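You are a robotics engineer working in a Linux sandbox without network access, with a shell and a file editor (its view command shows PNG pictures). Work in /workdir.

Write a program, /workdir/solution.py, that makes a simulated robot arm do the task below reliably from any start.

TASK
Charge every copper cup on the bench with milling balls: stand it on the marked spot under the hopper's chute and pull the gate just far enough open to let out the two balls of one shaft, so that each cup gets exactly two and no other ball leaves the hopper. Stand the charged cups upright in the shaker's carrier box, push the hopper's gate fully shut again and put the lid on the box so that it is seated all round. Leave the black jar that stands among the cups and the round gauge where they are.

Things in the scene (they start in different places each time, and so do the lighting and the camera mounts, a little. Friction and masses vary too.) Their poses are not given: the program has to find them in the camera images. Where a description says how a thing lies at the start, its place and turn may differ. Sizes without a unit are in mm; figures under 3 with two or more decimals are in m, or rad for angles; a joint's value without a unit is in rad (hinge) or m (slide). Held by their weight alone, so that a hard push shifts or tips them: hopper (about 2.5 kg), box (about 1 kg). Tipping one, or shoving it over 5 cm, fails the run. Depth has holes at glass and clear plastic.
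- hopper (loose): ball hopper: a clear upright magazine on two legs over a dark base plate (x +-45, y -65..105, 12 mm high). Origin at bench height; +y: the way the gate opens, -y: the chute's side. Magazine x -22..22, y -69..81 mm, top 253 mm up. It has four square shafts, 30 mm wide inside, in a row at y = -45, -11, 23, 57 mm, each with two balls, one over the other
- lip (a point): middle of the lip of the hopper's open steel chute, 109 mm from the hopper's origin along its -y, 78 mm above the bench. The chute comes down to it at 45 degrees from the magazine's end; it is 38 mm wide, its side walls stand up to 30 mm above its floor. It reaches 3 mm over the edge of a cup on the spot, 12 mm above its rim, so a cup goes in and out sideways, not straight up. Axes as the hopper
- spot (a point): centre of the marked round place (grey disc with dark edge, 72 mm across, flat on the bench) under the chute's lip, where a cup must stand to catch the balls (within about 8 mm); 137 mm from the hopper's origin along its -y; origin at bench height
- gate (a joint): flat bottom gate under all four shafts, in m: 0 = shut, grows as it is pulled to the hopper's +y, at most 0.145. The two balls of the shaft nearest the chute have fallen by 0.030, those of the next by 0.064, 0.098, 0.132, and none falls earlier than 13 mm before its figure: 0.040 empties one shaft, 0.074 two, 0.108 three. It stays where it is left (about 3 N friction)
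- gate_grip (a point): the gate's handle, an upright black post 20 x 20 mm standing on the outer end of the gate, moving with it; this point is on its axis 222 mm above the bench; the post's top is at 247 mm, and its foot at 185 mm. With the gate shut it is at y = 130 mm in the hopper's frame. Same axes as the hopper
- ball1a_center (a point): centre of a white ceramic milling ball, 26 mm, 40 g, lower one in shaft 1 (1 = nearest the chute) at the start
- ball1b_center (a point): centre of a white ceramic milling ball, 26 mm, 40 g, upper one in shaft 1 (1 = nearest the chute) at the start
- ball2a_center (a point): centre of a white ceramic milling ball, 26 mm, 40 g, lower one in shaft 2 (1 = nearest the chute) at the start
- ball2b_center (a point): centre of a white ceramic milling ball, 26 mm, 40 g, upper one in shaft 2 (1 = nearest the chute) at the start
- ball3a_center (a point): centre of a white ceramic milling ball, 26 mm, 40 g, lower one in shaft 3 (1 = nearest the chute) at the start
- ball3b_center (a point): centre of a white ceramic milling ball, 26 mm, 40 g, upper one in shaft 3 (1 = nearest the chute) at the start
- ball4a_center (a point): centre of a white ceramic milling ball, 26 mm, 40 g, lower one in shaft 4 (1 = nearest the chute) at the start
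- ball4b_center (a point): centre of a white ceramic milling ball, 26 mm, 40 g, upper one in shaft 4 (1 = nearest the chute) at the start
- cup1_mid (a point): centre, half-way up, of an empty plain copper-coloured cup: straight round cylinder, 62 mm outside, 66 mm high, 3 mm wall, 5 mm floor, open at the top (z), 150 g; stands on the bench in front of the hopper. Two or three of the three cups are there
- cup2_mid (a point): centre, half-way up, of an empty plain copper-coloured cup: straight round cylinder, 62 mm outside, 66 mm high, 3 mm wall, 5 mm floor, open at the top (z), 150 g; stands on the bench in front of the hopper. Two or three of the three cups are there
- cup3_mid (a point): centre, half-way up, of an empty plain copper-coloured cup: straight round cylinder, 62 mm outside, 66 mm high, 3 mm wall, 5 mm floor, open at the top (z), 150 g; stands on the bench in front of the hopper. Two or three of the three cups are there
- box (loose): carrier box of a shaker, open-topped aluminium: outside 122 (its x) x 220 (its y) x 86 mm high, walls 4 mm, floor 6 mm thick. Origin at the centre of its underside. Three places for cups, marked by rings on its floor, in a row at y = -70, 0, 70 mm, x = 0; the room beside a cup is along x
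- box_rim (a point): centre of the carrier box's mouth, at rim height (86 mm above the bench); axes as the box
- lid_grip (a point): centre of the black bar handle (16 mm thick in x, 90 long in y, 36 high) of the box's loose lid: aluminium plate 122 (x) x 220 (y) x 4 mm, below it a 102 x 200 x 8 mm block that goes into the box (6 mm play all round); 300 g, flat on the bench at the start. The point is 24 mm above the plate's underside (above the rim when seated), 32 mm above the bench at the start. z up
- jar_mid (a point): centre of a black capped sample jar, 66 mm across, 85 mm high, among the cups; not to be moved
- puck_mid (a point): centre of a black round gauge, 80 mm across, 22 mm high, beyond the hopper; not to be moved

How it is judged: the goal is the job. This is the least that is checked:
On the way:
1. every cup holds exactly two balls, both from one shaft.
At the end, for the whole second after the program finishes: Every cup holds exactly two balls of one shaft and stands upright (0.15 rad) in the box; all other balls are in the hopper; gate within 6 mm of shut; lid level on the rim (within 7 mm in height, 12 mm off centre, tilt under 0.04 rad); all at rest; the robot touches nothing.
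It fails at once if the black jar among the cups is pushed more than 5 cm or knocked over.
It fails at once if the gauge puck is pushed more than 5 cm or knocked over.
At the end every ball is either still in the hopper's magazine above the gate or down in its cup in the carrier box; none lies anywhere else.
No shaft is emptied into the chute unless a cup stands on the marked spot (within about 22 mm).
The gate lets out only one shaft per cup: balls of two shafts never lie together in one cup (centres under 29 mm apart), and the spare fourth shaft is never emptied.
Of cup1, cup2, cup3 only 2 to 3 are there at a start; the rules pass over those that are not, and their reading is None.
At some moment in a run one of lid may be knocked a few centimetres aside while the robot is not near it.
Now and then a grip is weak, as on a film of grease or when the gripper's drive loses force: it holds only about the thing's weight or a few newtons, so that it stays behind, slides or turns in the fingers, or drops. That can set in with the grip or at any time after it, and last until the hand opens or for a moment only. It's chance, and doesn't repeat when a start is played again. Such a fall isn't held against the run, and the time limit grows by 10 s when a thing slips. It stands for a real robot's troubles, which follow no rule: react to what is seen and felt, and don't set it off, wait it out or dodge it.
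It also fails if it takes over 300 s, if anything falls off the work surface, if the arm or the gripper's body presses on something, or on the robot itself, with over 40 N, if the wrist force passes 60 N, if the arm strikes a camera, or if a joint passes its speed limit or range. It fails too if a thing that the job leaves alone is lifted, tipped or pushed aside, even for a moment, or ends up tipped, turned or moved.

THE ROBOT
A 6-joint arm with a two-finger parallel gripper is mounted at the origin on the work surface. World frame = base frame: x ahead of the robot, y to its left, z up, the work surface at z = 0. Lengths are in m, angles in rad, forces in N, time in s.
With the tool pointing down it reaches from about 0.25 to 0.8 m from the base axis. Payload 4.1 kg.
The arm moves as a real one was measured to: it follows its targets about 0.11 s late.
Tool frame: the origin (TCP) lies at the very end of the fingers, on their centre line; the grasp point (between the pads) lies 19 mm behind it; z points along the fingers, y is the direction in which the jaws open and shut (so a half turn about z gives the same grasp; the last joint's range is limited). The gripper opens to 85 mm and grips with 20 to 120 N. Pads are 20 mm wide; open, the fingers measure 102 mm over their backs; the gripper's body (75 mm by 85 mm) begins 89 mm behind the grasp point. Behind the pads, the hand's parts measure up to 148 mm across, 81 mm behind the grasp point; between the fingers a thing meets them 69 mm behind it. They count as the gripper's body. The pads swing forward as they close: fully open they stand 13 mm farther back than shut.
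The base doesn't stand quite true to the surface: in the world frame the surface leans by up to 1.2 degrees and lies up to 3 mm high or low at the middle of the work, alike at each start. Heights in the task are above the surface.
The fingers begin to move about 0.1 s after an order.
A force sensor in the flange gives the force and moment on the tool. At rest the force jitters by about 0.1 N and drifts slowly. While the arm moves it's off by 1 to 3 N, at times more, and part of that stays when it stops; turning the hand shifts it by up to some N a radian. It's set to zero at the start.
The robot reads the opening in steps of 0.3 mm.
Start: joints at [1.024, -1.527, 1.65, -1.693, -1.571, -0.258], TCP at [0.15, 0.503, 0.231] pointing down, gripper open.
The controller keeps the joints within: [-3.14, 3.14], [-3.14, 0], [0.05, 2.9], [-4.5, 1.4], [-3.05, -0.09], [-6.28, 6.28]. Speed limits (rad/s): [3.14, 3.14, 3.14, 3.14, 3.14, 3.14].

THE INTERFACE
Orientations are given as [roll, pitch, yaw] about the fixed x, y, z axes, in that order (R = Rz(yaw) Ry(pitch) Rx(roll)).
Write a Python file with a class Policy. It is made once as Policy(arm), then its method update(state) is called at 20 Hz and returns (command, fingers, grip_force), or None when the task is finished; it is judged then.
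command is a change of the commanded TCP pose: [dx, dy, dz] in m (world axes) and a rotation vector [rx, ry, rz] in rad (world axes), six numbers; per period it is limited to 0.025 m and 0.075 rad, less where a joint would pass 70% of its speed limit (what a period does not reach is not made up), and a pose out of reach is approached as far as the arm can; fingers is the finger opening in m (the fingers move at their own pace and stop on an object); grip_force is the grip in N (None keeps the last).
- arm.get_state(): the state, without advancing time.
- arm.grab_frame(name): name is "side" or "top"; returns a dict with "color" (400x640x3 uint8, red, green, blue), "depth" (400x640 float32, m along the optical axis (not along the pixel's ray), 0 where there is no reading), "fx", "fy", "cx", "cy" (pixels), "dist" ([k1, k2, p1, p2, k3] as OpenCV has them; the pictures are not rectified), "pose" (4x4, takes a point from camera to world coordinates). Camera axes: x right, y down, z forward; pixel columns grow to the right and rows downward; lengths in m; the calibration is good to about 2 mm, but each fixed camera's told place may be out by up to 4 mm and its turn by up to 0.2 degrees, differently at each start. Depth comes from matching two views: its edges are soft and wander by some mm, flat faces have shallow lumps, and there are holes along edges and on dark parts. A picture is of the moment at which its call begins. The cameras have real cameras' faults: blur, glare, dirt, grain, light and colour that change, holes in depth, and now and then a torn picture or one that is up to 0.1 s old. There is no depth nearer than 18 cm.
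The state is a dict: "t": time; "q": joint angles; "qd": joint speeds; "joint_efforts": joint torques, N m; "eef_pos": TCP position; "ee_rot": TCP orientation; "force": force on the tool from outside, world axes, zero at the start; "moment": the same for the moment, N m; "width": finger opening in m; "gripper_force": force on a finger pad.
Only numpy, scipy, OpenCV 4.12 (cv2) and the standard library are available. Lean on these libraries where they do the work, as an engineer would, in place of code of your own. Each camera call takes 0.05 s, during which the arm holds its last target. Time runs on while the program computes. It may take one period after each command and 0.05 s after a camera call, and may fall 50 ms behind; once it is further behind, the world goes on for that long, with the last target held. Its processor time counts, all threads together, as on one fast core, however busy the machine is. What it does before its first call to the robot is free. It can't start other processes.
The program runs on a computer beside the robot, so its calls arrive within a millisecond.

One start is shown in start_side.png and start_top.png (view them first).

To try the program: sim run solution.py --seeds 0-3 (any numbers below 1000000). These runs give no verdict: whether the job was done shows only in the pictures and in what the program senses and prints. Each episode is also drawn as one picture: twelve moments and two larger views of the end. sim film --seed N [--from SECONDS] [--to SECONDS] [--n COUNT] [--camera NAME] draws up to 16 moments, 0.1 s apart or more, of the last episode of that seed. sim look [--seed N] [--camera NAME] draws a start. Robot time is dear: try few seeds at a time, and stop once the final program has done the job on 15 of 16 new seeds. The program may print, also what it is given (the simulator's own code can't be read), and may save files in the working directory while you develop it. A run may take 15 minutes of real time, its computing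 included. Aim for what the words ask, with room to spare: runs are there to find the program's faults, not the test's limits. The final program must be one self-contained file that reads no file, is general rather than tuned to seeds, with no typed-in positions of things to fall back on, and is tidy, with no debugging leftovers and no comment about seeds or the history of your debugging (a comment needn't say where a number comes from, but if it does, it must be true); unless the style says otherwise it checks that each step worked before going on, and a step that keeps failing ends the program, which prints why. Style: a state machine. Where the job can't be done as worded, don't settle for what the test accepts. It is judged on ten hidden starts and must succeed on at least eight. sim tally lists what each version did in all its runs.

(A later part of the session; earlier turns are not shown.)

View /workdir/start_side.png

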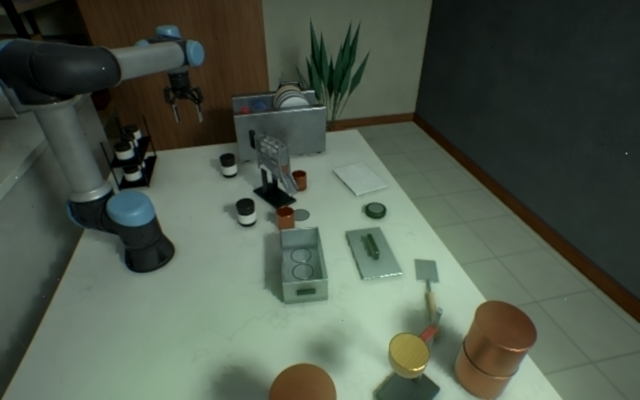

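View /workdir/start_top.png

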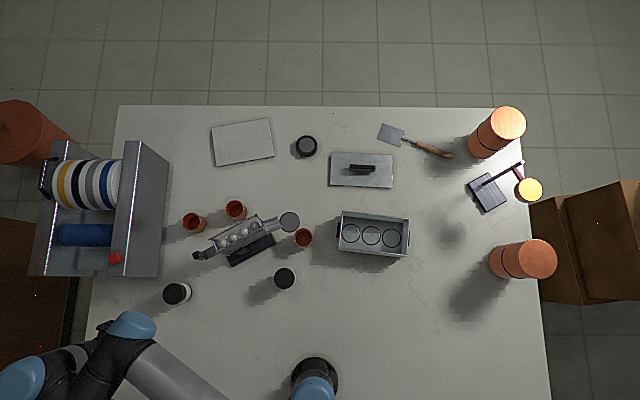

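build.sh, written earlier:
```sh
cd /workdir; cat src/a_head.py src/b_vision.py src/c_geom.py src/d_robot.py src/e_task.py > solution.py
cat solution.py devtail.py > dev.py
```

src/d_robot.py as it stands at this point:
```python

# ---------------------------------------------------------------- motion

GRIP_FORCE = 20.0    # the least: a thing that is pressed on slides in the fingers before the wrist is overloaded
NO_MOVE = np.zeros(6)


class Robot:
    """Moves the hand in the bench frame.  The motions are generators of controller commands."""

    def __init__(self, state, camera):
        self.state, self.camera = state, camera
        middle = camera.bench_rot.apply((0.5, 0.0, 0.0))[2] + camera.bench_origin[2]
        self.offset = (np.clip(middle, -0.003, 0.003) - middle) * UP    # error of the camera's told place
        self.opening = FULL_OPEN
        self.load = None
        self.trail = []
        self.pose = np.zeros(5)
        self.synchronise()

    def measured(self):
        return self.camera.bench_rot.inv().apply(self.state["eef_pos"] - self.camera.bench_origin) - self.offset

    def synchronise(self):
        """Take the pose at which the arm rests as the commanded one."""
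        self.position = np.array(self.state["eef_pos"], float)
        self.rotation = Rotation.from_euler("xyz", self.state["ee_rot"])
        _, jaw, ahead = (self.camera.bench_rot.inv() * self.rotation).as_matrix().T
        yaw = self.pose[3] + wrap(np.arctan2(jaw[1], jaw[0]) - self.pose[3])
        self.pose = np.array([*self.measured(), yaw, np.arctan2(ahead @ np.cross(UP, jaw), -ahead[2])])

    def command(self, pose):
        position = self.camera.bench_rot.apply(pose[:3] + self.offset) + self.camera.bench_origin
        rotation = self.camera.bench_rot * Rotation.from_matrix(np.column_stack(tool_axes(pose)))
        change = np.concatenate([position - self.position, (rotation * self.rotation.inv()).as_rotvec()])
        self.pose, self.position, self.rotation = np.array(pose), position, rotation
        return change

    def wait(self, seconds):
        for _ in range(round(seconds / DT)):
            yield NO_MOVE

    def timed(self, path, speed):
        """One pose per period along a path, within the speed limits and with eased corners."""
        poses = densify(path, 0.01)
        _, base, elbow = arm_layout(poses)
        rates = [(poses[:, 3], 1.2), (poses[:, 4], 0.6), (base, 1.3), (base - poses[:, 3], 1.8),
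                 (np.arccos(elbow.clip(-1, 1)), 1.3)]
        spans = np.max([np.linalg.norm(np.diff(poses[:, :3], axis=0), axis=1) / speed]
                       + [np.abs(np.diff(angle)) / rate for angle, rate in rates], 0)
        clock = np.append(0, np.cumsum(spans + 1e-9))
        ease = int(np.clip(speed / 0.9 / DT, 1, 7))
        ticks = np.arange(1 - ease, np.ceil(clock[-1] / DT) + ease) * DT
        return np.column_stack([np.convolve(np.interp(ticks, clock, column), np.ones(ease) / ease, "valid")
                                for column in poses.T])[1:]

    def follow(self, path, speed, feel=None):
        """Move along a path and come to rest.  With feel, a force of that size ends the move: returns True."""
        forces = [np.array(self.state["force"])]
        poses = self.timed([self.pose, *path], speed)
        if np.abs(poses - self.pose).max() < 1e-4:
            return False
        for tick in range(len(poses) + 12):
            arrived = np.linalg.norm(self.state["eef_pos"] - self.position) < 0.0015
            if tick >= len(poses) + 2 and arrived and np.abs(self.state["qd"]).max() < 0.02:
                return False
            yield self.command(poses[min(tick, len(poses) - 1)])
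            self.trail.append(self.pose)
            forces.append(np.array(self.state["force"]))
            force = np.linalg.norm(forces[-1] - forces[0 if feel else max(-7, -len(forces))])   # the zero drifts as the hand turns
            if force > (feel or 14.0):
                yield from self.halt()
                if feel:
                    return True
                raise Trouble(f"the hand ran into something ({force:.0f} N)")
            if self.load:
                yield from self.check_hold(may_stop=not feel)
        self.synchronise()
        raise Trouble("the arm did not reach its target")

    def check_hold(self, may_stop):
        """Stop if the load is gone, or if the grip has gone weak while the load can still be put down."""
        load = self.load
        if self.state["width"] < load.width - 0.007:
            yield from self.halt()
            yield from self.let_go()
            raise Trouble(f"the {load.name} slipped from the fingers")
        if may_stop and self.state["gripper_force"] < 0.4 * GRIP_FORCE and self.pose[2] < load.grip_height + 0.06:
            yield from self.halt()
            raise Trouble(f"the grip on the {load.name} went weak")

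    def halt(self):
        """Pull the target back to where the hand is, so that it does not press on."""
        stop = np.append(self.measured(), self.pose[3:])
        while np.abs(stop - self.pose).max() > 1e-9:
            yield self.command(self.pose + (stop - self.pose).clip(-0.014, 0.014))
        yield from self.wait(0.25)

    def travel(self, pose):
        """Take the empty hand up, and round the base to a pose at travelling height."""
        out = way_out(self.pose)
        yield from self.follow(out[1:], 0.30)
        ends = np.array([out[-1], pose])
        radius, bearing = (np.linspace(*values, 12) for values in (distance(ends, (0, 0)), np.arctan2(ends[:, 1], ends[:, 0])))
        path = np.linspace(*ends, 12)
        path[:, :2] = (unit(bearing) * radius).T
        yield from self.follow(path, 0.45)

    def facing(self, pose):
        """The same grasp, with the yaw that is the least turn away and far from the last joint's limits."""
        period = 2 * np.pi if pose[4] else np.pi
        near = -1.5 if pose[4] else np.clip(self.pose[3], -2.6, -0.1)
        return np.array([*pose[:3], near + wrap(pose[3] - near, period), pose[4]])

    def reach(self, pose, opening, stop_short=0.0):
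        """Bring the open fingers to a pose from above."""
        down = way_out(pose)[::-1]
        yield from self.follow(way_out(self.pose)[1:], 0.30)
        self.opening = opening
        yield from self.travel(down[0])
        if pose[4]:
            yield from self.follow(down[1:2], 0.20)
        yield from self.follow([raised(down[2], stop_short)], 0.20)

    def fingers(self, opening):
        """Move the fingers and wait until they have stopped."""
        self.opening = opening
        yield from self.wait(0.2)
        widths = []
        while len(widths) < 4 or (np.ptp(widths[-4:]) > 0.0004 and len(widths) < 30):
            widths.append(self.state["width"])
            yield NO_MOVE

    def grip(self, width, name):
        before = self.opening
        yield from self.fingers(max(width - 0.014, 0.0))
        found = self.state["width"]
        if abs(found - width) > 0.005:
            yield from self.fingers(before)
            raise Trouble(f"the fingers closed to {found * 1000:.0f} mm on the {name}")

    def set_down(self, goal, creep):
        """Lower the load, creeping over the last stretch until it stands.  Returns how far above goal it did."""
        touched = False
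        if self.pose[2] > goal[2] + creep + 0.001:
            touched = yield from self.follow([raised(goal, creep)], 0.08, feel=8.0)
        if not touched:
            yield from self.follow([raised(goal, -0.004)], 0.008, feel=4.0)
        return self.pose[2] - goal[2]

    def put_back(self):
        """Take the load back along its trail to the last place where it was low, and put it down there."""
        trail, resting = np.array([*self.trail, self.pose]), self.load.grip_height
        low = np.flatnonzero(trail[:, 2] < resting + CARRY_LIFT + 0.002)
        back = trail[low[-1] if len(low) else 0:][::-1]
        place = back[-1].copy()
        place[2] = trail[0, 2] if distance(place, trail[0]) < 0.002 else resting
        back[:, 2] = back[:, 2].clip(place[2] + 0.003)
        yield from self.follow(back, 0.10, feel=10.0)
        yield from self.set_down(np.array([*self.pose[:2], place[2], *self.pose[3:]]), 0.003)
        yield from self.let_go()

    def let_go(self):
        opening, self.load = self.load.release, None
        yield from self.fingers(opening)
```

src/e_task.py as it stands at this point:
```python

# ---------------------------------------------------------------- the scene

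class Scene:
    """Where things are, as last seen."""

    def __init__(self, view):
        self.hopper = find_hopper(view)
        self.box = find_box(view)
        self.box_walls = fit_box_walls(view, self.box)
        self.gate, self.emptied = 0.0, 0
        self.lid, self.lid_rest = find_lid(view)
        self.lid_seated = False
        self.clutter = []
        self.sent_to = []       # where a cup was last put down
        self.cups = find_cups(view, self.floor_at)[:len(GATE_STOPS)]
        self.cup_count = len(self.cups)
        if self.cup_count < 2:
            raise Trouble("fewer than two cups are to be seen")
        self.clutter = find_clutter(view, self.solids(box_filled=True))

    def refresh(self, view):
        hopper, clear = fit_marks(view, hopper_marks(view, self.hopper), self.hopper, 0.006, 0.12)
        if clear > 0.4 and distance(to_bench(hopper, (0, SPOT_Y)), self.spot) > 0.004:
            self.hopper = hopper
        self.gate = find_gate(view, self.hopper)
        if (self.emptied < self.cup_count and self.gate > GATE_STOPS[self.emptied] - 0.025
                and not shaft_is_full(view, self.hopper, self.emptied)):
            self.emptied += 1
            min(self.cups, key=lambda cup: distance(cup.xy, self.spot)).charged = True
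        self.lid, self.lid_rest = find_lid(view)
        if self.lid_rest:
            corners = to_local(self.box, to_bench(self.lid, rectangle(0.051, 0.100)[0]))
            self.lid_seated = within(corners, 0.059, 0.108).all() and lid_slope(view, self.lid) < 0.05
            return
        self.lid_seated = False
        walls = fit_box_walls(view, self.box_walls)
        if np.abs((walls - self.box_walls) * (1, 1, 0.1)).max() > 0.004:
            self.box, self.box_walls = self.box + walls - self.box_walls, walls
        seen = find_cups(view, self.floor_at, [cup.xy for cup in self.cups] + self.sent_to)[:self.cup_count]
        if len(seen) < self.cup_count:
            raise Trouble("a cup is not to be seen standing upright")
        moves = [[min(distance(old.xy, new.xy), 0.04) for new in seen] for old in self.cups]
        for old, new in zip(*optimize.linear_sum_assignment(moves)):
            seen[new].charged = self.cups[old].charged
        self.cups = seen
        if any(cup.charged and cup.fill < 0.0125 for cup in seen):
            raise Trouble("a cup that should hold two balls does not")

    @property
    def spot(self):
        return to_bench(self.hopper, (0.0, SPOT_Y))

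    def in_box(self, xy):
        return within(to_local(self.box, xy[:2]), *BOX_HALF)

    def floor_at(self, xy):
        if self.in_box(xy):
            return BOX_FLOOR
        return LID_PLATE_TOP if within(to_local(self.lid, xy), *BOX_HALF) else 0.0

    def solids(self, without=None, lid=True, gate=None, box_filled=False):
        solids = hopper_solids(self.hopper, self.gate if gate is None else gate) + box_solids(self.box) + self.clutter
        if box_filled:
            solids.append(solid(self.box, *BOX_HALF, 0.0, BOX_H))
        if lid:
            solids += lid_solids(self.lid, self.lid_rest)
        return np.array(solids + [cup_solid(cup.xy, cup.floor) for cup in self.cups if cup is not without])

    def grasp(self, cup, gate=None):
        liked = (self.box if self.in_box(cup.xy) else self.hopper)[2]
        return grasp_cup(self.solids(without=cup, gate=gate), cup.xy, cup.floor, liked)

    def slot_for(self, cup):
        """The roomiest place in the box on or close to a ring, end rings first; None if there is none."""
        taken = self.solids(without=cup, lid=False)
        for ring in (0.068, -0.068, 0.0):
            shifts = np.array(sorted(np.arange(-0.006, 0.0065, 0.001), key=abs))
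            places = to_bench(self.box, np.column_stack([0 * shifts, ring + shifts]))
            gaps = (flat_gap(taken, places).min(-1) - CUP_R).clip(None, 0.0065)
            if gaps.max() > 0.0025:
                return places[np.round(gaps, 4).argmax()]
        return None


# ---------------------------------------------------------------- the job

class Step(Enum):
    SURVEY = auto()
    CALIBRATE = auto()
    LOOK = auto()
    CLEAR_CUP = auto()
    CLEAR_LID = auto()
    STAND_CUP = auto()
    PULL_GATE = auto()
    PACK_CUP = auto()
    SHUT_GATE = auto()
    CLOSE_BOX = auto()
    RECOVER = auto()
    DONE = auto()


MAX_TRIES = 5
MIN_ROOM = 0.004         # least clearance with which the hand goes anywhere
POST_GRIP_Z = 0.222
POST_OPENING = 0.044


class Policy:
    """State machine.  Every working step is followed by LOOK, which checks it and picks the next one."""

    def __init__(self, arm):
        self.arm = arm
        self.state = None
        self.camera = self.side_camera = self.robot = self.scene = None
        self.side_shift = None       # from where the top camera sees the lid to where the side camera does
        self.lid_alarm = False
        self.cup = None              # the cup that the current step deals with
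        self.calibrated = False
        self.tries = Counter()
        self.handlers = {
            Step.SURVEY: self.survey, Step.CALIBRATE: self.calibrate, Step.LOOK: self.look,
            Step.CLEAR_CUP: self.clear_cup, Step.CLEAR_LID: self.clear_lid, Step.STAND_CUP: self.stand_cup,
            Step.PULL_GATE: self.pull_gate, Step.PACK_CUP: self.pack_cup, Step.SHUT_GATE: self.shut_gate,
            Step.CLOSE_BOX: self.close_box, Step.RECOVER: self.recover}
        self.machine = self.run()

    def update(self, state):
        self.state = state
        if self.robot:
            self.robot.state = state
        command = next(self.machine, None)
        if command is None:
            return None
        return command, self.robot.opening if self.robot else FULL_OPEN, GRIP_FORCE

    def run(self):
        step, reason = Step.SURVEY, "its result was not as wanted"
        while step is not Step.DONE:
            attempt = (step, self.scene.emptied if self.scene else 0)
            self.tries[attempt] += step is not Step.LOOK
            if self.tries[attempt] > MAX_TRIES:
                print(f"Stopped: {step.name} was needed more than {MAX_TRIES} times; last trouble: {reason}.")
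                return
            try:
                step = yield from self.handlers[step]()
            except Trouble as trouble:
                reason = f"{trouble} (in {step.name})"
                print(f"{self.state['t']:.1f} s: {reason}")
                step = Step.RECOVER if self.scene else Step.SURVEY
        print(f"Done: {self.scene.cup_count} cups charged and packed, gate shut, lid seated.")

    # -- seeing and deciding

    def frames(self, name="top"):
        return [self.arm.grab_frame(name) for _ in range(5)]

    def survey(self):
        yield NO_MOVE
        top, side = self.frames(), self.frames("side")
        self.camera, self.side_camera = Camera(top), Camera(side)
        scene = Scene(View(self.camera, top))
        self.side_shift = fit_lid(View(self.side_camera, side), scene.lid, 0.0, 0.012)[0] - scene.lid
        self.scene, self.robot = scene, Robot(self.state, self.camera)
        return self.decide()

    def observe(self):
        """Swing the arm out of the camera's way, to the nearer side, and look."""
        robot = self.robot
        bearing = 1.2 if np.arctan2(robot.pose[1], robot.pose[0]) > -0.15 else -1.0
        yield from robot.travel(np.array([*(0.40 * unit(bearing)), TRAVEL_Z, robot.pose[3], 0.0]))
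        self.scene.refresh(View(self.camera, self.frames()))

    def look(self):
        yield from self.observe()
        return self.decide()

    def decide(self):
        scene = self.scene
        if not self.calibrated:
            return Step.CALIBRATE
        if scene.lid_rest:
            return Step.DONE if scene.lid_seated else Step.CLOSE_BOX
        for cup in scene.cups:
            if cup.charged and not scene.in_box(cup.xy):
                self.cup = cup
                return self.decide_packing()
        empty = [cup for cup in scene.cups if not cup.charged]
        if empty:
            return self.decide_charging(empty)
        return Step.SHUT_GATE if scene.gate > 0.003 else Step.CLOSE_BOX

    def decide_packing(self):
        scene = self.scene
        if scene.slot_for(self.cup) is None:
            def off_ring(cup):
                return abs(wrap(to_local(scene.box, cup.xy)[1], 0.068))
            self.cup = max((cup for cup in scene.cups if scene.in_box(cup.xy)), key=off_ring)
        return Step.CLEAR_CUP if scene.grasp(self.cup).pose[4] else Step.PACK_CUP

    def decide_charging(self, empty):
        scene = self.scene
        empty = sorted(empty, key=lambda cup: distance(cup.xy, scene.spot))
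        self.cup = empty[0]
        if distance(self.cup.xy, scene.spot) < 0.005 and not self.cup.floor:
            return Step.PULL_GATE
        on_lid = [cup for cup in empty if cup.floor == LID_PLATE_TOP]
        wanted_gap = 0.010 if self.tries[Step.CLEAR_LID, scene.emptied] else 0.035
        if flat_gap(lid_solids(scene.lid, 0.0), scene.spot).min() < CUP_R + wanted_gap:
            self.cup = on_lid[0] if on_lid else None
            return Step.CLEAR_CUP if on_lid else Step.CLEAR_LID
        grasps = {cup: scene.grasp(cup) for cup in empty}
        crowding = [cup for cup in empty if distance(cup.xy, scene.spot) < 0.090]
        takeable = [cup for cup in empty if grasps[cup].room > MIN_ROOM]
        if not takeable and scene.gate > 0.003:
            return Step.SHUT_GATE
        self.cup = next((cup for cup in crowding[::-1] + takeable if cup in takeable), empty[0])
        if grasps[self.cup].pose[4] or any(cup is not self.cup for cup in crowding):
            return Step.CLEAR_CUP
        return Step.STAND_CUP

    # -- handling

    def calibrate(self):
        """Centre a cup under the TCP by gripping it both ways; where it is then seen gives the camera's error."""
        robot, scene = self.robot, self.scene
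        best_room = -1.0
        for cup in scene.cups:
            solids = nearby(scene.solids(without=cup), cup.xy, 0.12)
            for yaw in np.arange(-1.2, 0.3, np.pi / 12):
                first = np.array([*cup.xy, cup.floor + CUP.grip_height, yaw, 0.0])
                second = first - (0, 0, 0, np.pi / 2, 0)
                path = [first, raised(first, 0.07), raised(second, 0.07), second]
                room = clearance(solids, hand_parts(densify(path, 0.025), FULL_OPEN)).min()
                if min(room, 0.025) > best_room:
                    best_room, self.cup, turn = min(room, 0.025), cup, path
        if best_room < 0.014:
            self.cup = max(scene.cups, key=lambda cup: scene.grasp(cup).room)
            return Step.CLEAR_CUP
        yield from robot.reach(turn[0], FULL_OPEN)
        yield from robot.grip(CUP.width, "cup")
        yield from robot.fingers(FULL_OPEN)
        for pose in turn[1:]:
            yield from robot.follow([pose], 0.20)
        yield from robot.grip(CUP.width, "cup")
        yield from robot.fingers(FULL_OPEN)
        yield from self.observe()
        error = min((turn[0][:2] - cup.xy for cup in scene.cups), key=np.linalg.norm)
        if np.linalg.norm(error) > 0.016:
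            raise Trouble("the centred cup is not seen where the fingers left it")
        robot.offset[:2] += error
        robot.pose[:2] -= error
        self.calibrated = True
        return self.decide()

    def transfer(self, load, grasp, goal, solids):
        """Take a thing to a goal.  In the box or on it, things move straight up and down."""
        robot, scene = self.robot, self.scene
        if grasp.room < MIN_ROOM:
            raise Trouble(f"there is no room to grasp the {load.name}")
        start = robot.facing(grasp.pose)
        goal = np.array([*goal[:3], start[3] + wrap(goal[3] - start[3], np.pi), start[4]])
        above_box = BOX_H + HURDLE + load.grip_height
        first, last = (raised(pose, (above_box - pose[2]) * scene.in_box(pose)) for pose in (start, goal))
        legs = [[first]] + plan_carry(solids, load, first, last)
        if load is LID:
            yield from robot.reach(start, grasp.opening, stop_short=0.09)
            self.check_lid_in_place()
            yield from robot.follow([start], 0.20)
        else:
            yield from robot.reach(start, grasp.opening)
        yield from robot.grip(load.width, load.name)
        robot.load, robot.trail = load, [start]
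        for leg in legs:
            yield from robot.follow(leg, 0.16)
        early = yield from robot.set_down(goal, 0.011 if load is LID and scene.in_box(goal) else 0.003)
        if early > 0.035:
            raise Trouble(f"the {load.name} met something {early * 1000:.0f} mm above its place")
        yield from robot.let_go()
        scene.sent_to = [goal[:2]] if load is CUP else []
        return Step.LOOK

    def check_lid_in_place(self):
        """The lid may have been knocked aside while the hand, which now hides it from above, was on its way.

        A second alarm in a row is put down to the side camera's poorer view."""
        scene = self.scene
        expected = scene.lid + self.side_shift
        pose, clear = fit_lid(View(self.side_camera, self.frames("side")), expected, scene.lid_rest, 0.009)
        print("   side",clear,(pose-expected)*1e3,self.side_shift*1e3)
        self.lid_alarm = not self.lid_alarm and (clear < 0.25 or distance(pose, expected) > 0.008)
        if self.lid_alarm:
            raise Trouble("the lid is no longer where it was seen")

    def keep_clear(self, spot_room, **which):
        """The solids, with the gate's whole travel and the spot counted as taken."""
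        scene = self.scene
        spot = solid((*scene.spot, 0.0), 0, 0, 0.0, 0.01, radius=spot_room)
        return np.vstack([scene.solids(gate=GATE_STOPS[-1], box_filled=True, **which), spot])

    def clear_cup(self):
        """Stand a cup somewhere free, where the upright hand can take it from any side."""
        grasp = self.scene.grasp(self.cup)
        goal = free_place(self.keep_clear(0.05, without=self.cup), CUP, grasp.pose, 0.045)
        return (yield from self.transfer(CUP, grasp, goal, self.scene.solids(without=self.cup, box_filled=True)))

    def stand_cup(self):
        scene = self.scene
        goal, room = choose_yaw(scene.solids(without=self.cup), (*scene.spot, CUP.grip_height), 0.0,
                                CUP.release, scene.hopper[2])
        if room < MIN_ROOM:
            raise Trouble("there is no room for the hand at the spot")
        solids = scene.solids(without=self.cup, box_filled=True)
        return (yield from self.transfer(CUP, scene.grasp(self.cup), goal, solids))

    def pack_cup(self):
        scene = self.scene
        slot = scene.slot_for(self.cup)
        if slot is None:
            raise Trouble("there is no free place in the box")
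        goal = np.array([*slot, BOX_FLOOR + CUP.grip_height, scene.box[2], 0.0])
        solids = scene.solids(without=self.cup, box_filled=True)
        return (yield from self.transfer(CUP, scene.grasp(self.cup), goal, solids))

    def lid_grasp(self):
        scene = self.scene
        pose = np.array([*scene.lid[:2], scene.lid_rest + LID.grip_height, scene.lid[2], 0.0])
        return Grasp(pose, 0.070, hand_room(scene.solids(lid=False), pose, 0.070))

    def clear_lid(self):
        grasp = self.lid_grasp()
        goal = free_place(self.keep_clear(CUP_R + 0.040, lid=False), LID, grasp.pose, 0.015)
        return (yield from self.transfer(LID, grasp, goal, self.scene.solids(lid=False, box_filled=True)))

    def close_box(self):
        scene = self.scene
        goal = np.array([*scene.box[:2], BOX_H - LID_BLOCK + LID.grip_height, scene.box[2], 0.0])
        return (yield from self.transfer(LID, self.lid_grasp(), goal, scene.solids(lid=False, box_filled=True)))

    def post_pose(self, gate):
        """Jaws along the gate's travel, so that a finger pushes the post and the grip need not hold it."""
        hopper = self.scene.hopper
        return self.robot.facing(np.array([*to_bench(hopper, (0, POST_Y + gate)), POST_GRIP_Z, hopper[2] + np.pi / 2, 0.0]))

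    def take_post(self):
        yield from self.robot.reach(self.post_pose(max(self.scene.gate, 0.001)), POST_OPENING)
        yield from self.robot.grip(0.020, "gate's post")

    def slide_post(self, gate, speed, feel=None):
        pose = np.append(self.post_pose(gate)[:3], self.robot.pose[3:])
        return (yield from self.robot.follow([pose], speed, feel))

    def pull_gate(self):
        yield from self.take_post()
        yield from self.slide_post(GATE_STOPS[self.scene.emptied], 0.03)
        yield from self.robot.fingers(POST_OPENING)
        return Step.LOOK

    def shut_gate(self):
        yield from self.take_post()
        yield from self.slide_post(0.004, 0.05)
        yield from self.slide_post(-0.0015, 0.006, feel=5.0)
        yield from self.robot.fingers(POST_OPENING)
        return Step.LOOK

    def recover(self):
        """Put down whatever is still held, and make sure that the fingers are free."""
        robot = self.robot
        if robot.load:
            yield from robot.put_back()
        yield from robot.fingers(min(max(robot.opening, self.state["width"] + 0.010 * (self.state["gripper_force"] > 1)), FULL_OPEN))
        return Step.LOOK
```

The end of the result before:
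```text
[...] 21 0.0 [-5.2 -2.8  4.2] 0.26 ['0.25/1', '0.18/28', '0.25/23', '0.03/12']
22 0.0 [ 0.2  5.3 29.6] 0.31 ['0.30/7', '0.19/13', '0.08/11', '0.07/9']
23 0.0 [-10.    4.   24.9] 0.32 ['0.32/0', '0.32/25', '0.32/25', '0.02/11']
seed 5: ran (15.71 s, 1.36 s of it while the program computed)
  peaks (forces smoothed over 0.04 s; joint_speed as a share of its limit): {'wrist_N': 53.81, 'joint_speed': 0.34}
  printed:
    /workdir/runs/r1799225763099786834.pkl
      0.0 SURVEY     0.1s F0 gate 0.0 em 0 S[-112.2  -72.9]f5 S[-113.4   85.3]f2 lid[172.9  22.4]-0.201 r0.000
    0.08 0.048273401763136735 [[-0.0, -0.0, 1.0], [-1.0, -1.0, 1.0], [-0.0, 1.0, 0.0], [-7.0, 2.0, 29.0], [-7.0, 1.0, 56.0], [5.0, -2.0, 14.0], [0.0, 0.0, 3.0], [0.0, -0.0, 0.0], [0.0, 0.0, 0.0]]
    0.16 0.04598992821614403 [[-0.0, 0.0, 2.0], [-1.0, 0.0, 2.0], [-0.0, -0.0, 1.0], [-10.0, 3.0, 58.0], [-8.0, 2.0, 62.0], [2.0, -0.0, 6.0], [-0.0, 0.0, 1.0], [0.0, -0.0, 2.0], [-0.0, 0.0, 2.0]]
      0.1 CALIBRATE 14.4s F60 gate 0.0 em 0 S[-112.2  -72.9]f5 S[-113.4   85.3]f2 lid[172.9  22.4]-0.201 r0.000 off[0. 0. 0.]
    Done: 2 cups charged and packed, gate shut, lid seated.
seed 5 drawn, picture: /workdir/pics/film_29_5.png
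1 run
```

```bash
cd /workdir; cat > ed.py <<'E'
def ed(f,*pairs):
    f='/workdir/src/'+f; s=open(f).read()
    for a,b in pairs:
        assert a in s,(f,a); s=s.replace(a,b)
    open(f,'w').write(s)
E
python3 - <<'E'
from ed import ed
ed('d_robot.py',
("GRIP_FORCE = 20.0    # the least: a thing that is pressed on slides in the fingers before the wrist is overloaded\n",
 "GRIP_FORCE = 20.0\nSINK_SPEED = 0.028   # of a load that may meet something: slow enough to stop well within the wrist's limit\n"),
('''        clock = np.append''','''        if self.load:
            low = poses[1:, 2] < self.load.grip_height + 0.04
            spans = np.maximum(spans, -np.diff(poses[:, 2]) * low / SINK_SPEED)
        clock = np.append'''),
("[raised(goal, creep)], 0.08, feel=8.0)","[raised(goal, creep)], SINK_SPEED, feel=6.0)"))
ed('e_task.py',
("        self.side_shift = fit_lid(View(self.side_camera, side), scene.lid, 0.0, 0.012)[0] - scene.lid\n",
 "        seen, self.side_clear = fit_lid(View(self.side_camera, side), scene.lid, 0.0, 0.012)\n        self.side_shift = seen - scene.lid\n"),
("        self.lid_alarm = False\n","        self.side_clear = 0.0        # how clearly the side camera sees the lid\n        self.lid_alarm = False\n"),
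("(clear < 0.25 or distance(pose, expected)","(clear < 0.55 * self.side_clear or distance(pose, expected)"))
E
bash build.sh; (sim run dev.py --seeds 16 > o16 &  sim run dev.py --seeds 19 > o19 & sim run dev.py --seeds 22 > o22 & sim run dev.py --seeds 12 > o12; wait); cat o16 o19 o22 o12
```

```text
seed 16: ran (166.59 s, 10.29 s of it while the program computed)
  peaks (forces smoothed over 0.04 s; joint_speed as a share of its limit): {'wrist_N': 9.2, 'joint_speed': 0.56}
  printed:
    /workdir/runs/r1799225805998807558.pkl
      0.0 SURVEY     0.1s F0 gate 0.0 em 0 S[-52.5 -26.2]f5 S[47.5 -6.6]f7 S[-67.5 426.5]f7 lid[244.6 104. ]0.974 r0.000
      0.1 CALIBRATE 13.1s F8 gate 0.5 em 0 S[-52.5 -26.3]f4 S[47.5 -6.6]f7 S[-69.2 424.3]f7 lid[244.4 104.2]0.975 r0.000 off[1.2388 2.4467 0.    ]
     13.2 CLEAR_CUP  7.6s F13 early 0.6
     20.7 LOOK       2.6s F8 gate 0.4 em 0 S[47.6 -6.8]f7 S[-127.1  -11.7]f3 S[-69.4 424.1]f7 lid[244.5 104.3]0.961 r0.000
     23.3 STAND_CUP  8.6s F14 early 2.6
     31.9 LOOK       3.3s F9 gate 0.4 em 0 S[-127.2  -11.6]f3 S[-69.1 424.3]f6 S[0.3 0.3]f5 lid[244.5 104.1]0.981 r0.000
     35.2 PULL_GATE  6.0s F8 early 
     41.2 LOOK       2.0s F6 gate 40.1 em 1 S[-127.1  -11.7]f4 S[-69.1 424.3]f6 S[ -0.7 -16.7]f15* lid[244.7 104.1]0.981 r0.000
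     43.2 PACK_CUP  13.5s F11 early 0.1
     56.7 LOOK       2.5s F8 gate 40.1 em 1 S[-127.2  -11.5]f4 S[-69.4 424.1]f7 B[-0.8 67.9]f22* lid[244.6 104.2]0.987 r0.000
     59.2 STAND_CUP  8.6s F12 early 0.2
     67.8 LOOK       3.3s F8 gate 40.1 em 1 S[-69.  424.4]f7 B[-0.9 68. ]f23* S[0.2 0.7]f4 lid[244.8 103.9]0.977 r0.000
     71.2 PULL_GATE  5.9s F8 early 
     77.0 LOOK       2.0s F6 gate 74.4 em 2 B[-0.8 67.9]f23* S[-69.2 424.4]f7 S[ -0.6 -10.5]f17* lid[244.5 104.1]0.973 r0.000
     79.0 PACK_CUP  16.0s F10 early -0.3
     94.9 LOOK       2.5s F8 gate 74.2 em 2 B[-0.8 68. ]f21* S[-69.4 424.1]f5 B[ -0.8 -68.3]f22* lid[244.7 104.1]0.976 r0.000
     97.4 STAND_CUP 13.5s F11 early -0.6
    110.9 LOOK       3.3s F8 gate 74.2 em 2 S[ 0.7 -0.7]f3 B[-0.8 68. ]f22* B[ -0.8 -68.2]f19* lid[244.6 104.1]0.979 r0.000
    114.2 PULL_GATE  5.8s F7 early 
    120.0 LOOK       1.9s F6 gate 108.2 em 3 S[ -0.4 -16.5]f17* B[-0.8 68.1]f22* B[ -0.9 -68.1]f21* lid[244.2 104.5]0.973 r0.000
    121.9 PACK_CUP  14.0s F12 early -0.1
    135.9 LOOK       2.5s F7 gate 108.2 em 3 B[ -0.8 -67.8]f19* B[-0.7 67. ]f22* B[-0.9 -0.4]f20* lid[244.5 104.1]0.978 r0.000
    138.4 SHUT_GATE  8.2s F7 early 
    146.6 LOOK       2.0s F5 gate -0.4 em 3 B[ -0.9 -67.7]f22* B[-0.5 67.3]f22* B[-0.9 -0.4]f19* lid[244.9 104. ]0.972 r0.000
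       side 0.2890861268633947 [ 0.855  -0.8275 16.9589] [  2.9345   5.6133 -16.7301]
    148.6 CLOSE_BOX 13.6s F10 early 0.1
    162.3 LOOK       2.2s F8 gate -0.5 em 3 B[ -0.9 -67.7]f22* B[-0.5 67.3]f22* B[-0.9 -0.4]f19* lid[-0.4  1.8]-0.017 r0.079
    Done: 3 cups charged and packed, gate shut, lid seated.
seed 16 drawn, picture: /workdir/pics/film_30_16.png
1 run
seed 19: ran (163.06 s, 14.11 s of it while the program computed)
  peaks (forces smoothed over 0.04 s; joint_speed as a share of its limit): {'wrist_N': 12.68, 'joint_speed': 0.57}
  printed:
    /workdir/runs/r1799225806013661460.pkl
      0.0 SURVEY     0.1s F0 gate 0.0 em 0 S[-123.  -186.6]f5 S[-165.1  -82.3]f4 S[ 70.2 308.6]f8 lid[105.2 216.7]0.554 r0.000
      0.1 CALIBRATE 14.7s F5 gate -0.7 em 0 S[-118.4 -184.8]f5 S[-165.1  -82.3]f6 S[ 70.2 308.6]f7 lid[143.9 249.8]0.547 r0.000 off[-3.182  -3.8681  0.    ]
     14.7 STAND_CUP  9.1s F7 early 0.1
     23.8 LOOK       3.1s F4 gate -0.7 em 0 S[-118.4 -184.7]f5 S[-1.5  2.3]f6 S[ 70.2 308.6]f8 lid[143.7 250.2]0.558 r0.000
     26.9 PULL_GATE  6.0s F5 early 
     32.9 LOOK       1.8s F4 gate 38.9 em 1 S[-118.4 -184.7]f5 S[ 70.2 308.6]f8 S[ -1.2 -12.9]f20* lid[143.4 251.2]0.555 r0.000
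     34.6 PACK_CUP  15.3s F13 early 3.1
     49.9 LOOK       2.7s F3 gate 38.9 em 1 S[-118.3 -184.7]f4 B[-1.1 68.6]f21* S[ 70.2 308.6]f5 lid[143.8 249.7]0.546 r0.000
     52.6 STAND_CUP  4.9s F5 early 
    57.5 s: the grip on the cup went weak (in STAND_CUP)
     57.5 RECOVER    2.1s F2 early -4.0
     59.6 LOOK       2.8s F3 gate 38.9 em 1 B[-1.1 68.6]f22* S[-118.7 -187.9]f4 S[ 70.1 308.7]f7 lid[143.9 250. ]0.558 r0.000
     62.4 STAND_CUP  9.3s F6 early 0.1
     71.7 LOOK       3.1s F3 gate 38.9 em 1 B[-1.1 68.6]f21* S[-1.1  0.4]f6 S[ 70.1 308.7]f8 lid[143.7 250.4]0.565 r0.000
     74.8 PULL_GATE  5.8s F6 early 
     80.6 LOOK       1.8s F4 gate 72.2 em 2 B[-1.1 68.6]f22* S[ 70.2 308.6]f6 S[ -2.6 -11.7]f18* lid[144.5 248.9]0.563 r0.000
     82.3 PACK_CUP  16.3s F6 early 0.8
     98.7 LOOK       2.6s F3 gate 72.2 em 2 B[ -0.4 -67. ]f21* B[-1.  68.6]f19* S[ 70.2 308.6]f6 lid[143.7 250.2]0.551 r0.000
    101.3 STAND_CUP 12.0s F7 early 0.6
    113.3 LOOK       3.0s F4 gate 72.3 em 2 B[ -0.4 -67. ]f20* B[-1.  68.6]f20* S[-1.4 -2.4]f7 lid[143.8 250.3]0.559 r0.000
    116.4 PULL_GATE  5.9s F6 early 
    122.3 LOOK       1.8s F4 gate 105.9 em 3 B[ -0.4 -67. ]f22* B[-1.1 68.6]f20* S[ -3.  -17.9]f18* lid[143.9 249.8]0.543 r0.000
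    124.0 PACK_CUP  16.0s F8 early 0.7
    140.0 LOOK       2.7s F4 gate 105.5 em 3 B[ -0.2 -66.9]f20* B[-0.6  1.8]f20* B[-1.2 68.8]f21* lid[143.8 250.3]0.569 r0.000
    142.7 SHUT_GATE  8.5s F6 early 
    151.2 LOOK       1.8s F4 gate -1.1 em 3 B[ -0.2 -66.9]f20* B[-0.6  1.8]f20* B[-1.2 68.9]f21* lid[142.9 251.2]0.564 r0.000
    153.0 CLOSE_BOX  0.0s F0 early 
    153.0 s: there is no way to carry the lid (in CLOSE_BOX)
    153.0 RECOVER    1.5s F2 early 
    154.5 LOOK       0.0s F0 gate -0.9 em 3 B[ -0.1 -66.9]f21* B[-0.5  1.8]f19* B[-1.2 68.8]f22* lid[143.6 250.2]0.574 r0.000
    154.5 CLOSE_BOX  0.0s F0 early 
    154.5 s: there is no way to carry the lid (in CLOSE_BOX)
    154.5 RECOVER    1.5s F2 early 
    156.1 LOOK       0.0s F0 gate -0.9 em 3 B[ -0.1 -66.9]f22* B[-0.6  1.8]f21* B[-1.2 68.9]f21* lid[143.7 250.1]0.558 r0.000
    156.1 CLOSE_BOX  0.0s F0 early 
    156.1 s: there is no way to carry the lid (in CLOSE_BOX)
    156.1 RECOVER    1.6s F2 early 
    157.7 LOOK       0.0s F0 gate -0.9 em 3 B[ -0.2 -66.8]f21* B[-0.6  1.8]f20* B[-1.2 68.9]f22* lid[144.3 249.2]0.553 r0.000
    157.7 CLOSE_BOX  0.0s F0 early 
    157.7 s: there is no way to carry the lid (in CLOSE_BOX)
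    157.7 RECOVER    1.5s F2 early 
    159.2 LOOK       0.0s F0 gate -0.9 em 3 B[ -0.3 -66.9]f21* B[-0.5  1.7]f21* B[-1.2 68.9]f20* lid[143.7 250.2]0.570 r0.000
    159.2 CLOSE_BOX  0.0s F0 early 
    159.2 s: there is no way to carry the lid (in CLOSE_BOX)
    159.2 RECOVER    1.6s F2 early 
    160.8 LOOK       0.0s F0 gate -0.9 em 3 B[ -0.1 -66.9]f22* B[-0.6  1.8]f19* B[-1.2 68.9]f22* lid[143.9 250. ]0.551 r0.000
    Stopped: CLOSE_BOX was needed more than 5 times; last trouble: there is no way to carry the lid (in CLOSE_BOX).
seed 19 drawn, picture: /workdir/pics/film_31_19.png
1 run
seed 22: ran (188.86 s, 11.36 s of it while the program computed)
  peaks (forces smoothed over 0.04 s; joint_speed as a share of its limit): {'wrist_N': 7.71, 'joint_speed': 0.57}
  printed:
    /workdir/runs/r1799225806034220271.pkl
      0.0 SURVEY     0.1s F0 gate 0.0 em 0 S[-150.   248.7]f7 S[-229.6  -86.7]f5 S[-125.2  126. ]f5 lid[ 78.  258.5]1.077 r0.000
      0.1 CALIBRATE 14.0s F7 gate -0.6 em 0 S[-150.6  247.3]f7 S[-229.6  -86.8]f5 S[-125.2  126. ]f5 lid[ 77.9 258.6]1.075 r0.000 off[0.4815 1.4566 0.    ]
       side 0.3097166396330425 [ 0.1714  1.1044 13.4901] [-0.4653  4.0369 34.0528]
     14.1 CLEAR_LID 10.8s F10 early 0.5
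     24.8 LOOK       3.1s F4 gate -0.6 em 0 S[-150.6  247.2]f7 S[-229.6  -86.8]f5 S[-125.2  126. ]f6 lid[-104.9  338.1]1.089 r0.000
     27.9 STAND_CUP 10.6s F9 early 0.2
     38.6 LOOK       3.5s F5 gate -0.6 em 0 S[-150.6  247.3]f8 S[-229.6  -86.7]f5 S[-0.6 -0.7]f4 lid[-104.3  337.8]1.080 r0.000
     42.1 PULL_GATE  6.1s F4 early 
     48.1 LOOK       2.4s F3 gate 39.1 em 1 S[-150.6  247.3]f7 S[-229.6  -86.8]f6 S[ -0.1 -14.3]f18* lid[-104.7  338.1]1.078 r0.000
     50.5 PACK_CUP  14.2s F8 early 1.0
     64.7 LOOK       2.7s F3 gate 39.1 em 1 B[-0.5 68.7]f16* S[-150.6  247.3]f7 S[-229.6  -86.8]f4 lid[-104.5  337.9]1.084 r0.000
     67.3 STAND_CUP  9.5s F6 early -0.3
     76.9 LOOK       3.5s F4 gate 39.1 em 1 B[-0.2 68.5]f16* S[-150.5  247.3]f6 S[-0.5  0.2]f3 lid[-103.9  337.7]1.084 r0.000
     80.4 PULL_GATE  5.8s F4 early 
     86.2 LOOK       2.4s F3 gate 72.6 em 2 B[-0.4 68.5]f17* S[-150.6  247.2]f6 S[ -2.7 -16.7]f20* lid[-104.6  337.9]1.085 r0.000
     88.5 PACK_CUP  15.4s F5 early 1.2
    103.9 LOOK       2.7s F3 gate 72.8 em 2 B[ -0.2 -68.1]f19* B[-0.5 68.8]f16* S[-150.5  247.2]f8 lid[-103.9  337.8]1.089 r0.000
    106.6 STAND_CUP 11.7s F10 early 0.3
    118.3 LOOK       3.5s F3 gate 72.6 em 2 B[ -0.2 -68.1]f20* B[-0.4 68.7]f17* S[-0.6 -1. ]f3 lid[-105.1  338.4]1.090 r0.000
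    121.8 PULL_GATE  5.9s F4 early 
    127.7 LOOK       2.3s F3 gate 106.1 em 3 B[ -0.2 -68.1]f21* B[-0.4 68.7]f16* S[ -2.1 -15.5]f21* lid[-104.2  337.7]1.074 r0.000
    130.0 PACK_CUP   5.8s F5 early 
    135.8 s: the grip on the cup went weak (in PACK_CUP)
    135.8 RECOVER    1.6s F6 early 1.6
    137.4 LOOK       3.5s F3 gate 106.0 em 3 B[ -0.2 -68.1]f19* B[-0.2 68.7]f17* S[ -2.5 -15.6]f21* lid[-104.7  337.9]1.106 r0.000
    140.9 PACK_CUP  15.1s F8 early 1.1
    156.0 LOOK       2.7s F3 gate 105.7 em 3 B[ -0.3 -68.1]f20* B[-0.5 68.8]f16* B[-0.5  0.3]f21* lid[-104.4  338. ]1.077 r0.000
    158.7 SHUT_GATE  8.5s F7 early 
    167.1 LOOK       2.4s F3 gate -1.1 em 3 B[ -0.2 -68.2]f19* B[-0.2 68.7]f17* B[-0.5  0.3]f20* lid[-104.3  338. ]1.079 r0.000
       side 0.2989734780584628 [ -2.3098   1.9585 -28.3537] [-0.4653  4.0369 34.0528]
    169.5 CLOSE_BOX 14.8s F6 early 0.4
    184.3 LOOK       2.4s F6 gate -1.0 em 3 B[ -0.2 -68.2]f19* B[-0.2 68.7]f17* B[-0.5  0.3]f20* lid[-3.3  1.7]-0.000 r0.077
    Done: 3 cups charged and packed, gate shut, lid seated.
seed 22 drawn, picture: /workdir/pics/film_32_22.png
1 run
seed 12: ran (157.93 s, 9.13 s of it while the program computed)
  peaks (forces smoothed over 0.04 s; joint_speed as a share of its limit): {'wrist_N': 8.14, 'joint_speed': 0.57}
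  printed:
    /workdir/runs/r1799225806054580241.pkl
      0.0 SURVEY     0.1s F0 gate 0.0 em 0 S[ -76.3 -116. ]f7 S[-181.9 -120.1]f6 S[-105.4  125.7]f4 lid[240.9  91.8]-0.828 r0.000
      0.1 CALIBRATE 14.8s F6 gate -0.1 em 0 S[ -73.7 -114.5]f7 S[-181.9 -120.1]f6 S[-105.3  125.5]f4 lid[260.3 117.7]-0.819 r0.000 off[-1.1926 -2.7284  0.5201]
     14.9 STAND_CUP  9.1s F8 early 0.2
     24.0 LOOK       3.0s F4 gate -0.2 em 0 S[-182.  -120.2]f6 S[ 0.  -0.3]f7 S[-105.3  125.7]f5 lid[260.  117.5]-0.837 r0.000
     27.0 PULL_GATE  6.0s F7 early 
     32.9 LOOK       1.8s F5 gate 39.4 em 1 S[-181.9 -120.1]f7 S[ -0.5 -12.7]f20* S[-105.2  125.6]f4 lid[260.2 117.7]-0.830 r0.000
     34.7 PACK_CUP  15.1s F10 early 1.3
     49.7 LOOK       2.5s F5 gate 39.5 em 1 S[-105.2  125.6]f4 S[-181.9 -119.9]f7 B[-0.2 67.8]f18* lid[259.7 117.2]-0.834 r0.000
     52.2 STAND_CUP 10.2s F10 early -0.1
     62.4 LOOK       3.0s F4 gate 39.4 em 1 S[-182.  -120.1]f6 S[ 0.1 -1.8]f8 B[-0.2 67.8]f18* lid[259.7 117.2]-0.830 r0.000
     65.4 PULL_GATE  5.8s F5 early 
     71.2 LOOK       1.7s F4 gate 73.4 em 2 S[-181.9 -120.1]f6 B[-0.2 67.8]f18* S[ -2.7 -14.4]f19* lid[259.8 117.3]-0.845 r0.000
     72.9 PACK_CUP  16.6s F10 early 1.4
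     89.6 LOOK       2.4s F4 gate 73.8 em 2 S[-182.  -119.9]f6 B[-0.2 67.9]f19* B[ -0.8 -67.5]f24* lid[260.  117.6]-0.825 r0.000
     92.0 STAND_CUP  9.3s F8 early -0.3
    101.3 LOOK       3.0s F5 gate 73.3 em 2 S[-0.3  0.1]f7 B[-0.2 67.9]f18* B[ -0.8 -67.5]f25* lid[259.9 117.2]-0.842 r0.000
    104.3 PULL_GATE  5.8s F6 early 
    110.1 LOOK       1.7s F4 gate 107.1 em 3 S[ -2.5 -16.9]f18* B[-0.2 67.9]f19* B[ -0.7 -67.5]f24* lid[259.8 117.3]-0.837 r0.000
    111.8 PACK_CUP  15.5s F9 early 1.3
    127.4 LOOK       2.5s F5 gate 107.4 em 3 B[ -0.8 -67.4]f23* B[-1.1  0.1]f19* B[-0.  67.7]f18* lid[259.8 117.6]-0.836 r0.000
    129.8 SHUT_GATE  8.6s F5 early 
    138.4 LOOK       1.8s F4 gate -1.0 em 3 B[-1.1  0.1]f20* B[ -0.8 -67.4]f24* B[-0.1 67.7]f18* lid[259.7 117.2]-0.842 r0.000
       side 0.3209199827224845 [-0.3529 -0.1547 44.2642] [ -3.1728  -4.0213 -21.4723]
    140.2 CLOSE_BOX 13.5s F7 early 1.2
    153.7 LOOK       2.2s F4 gate -1.0 em 3 B[-1.1  0.1]f20* B[ -0.8 -67.4]f24* B[-0.1 67.7]f18* lid[-0.1  3.8]0.002 r0.078
    Done: 3 cups charged and packed, gate shut, lid seated.
seed 12 drawn, picture: /workdir/pics/film_33_12.png
1 run
```

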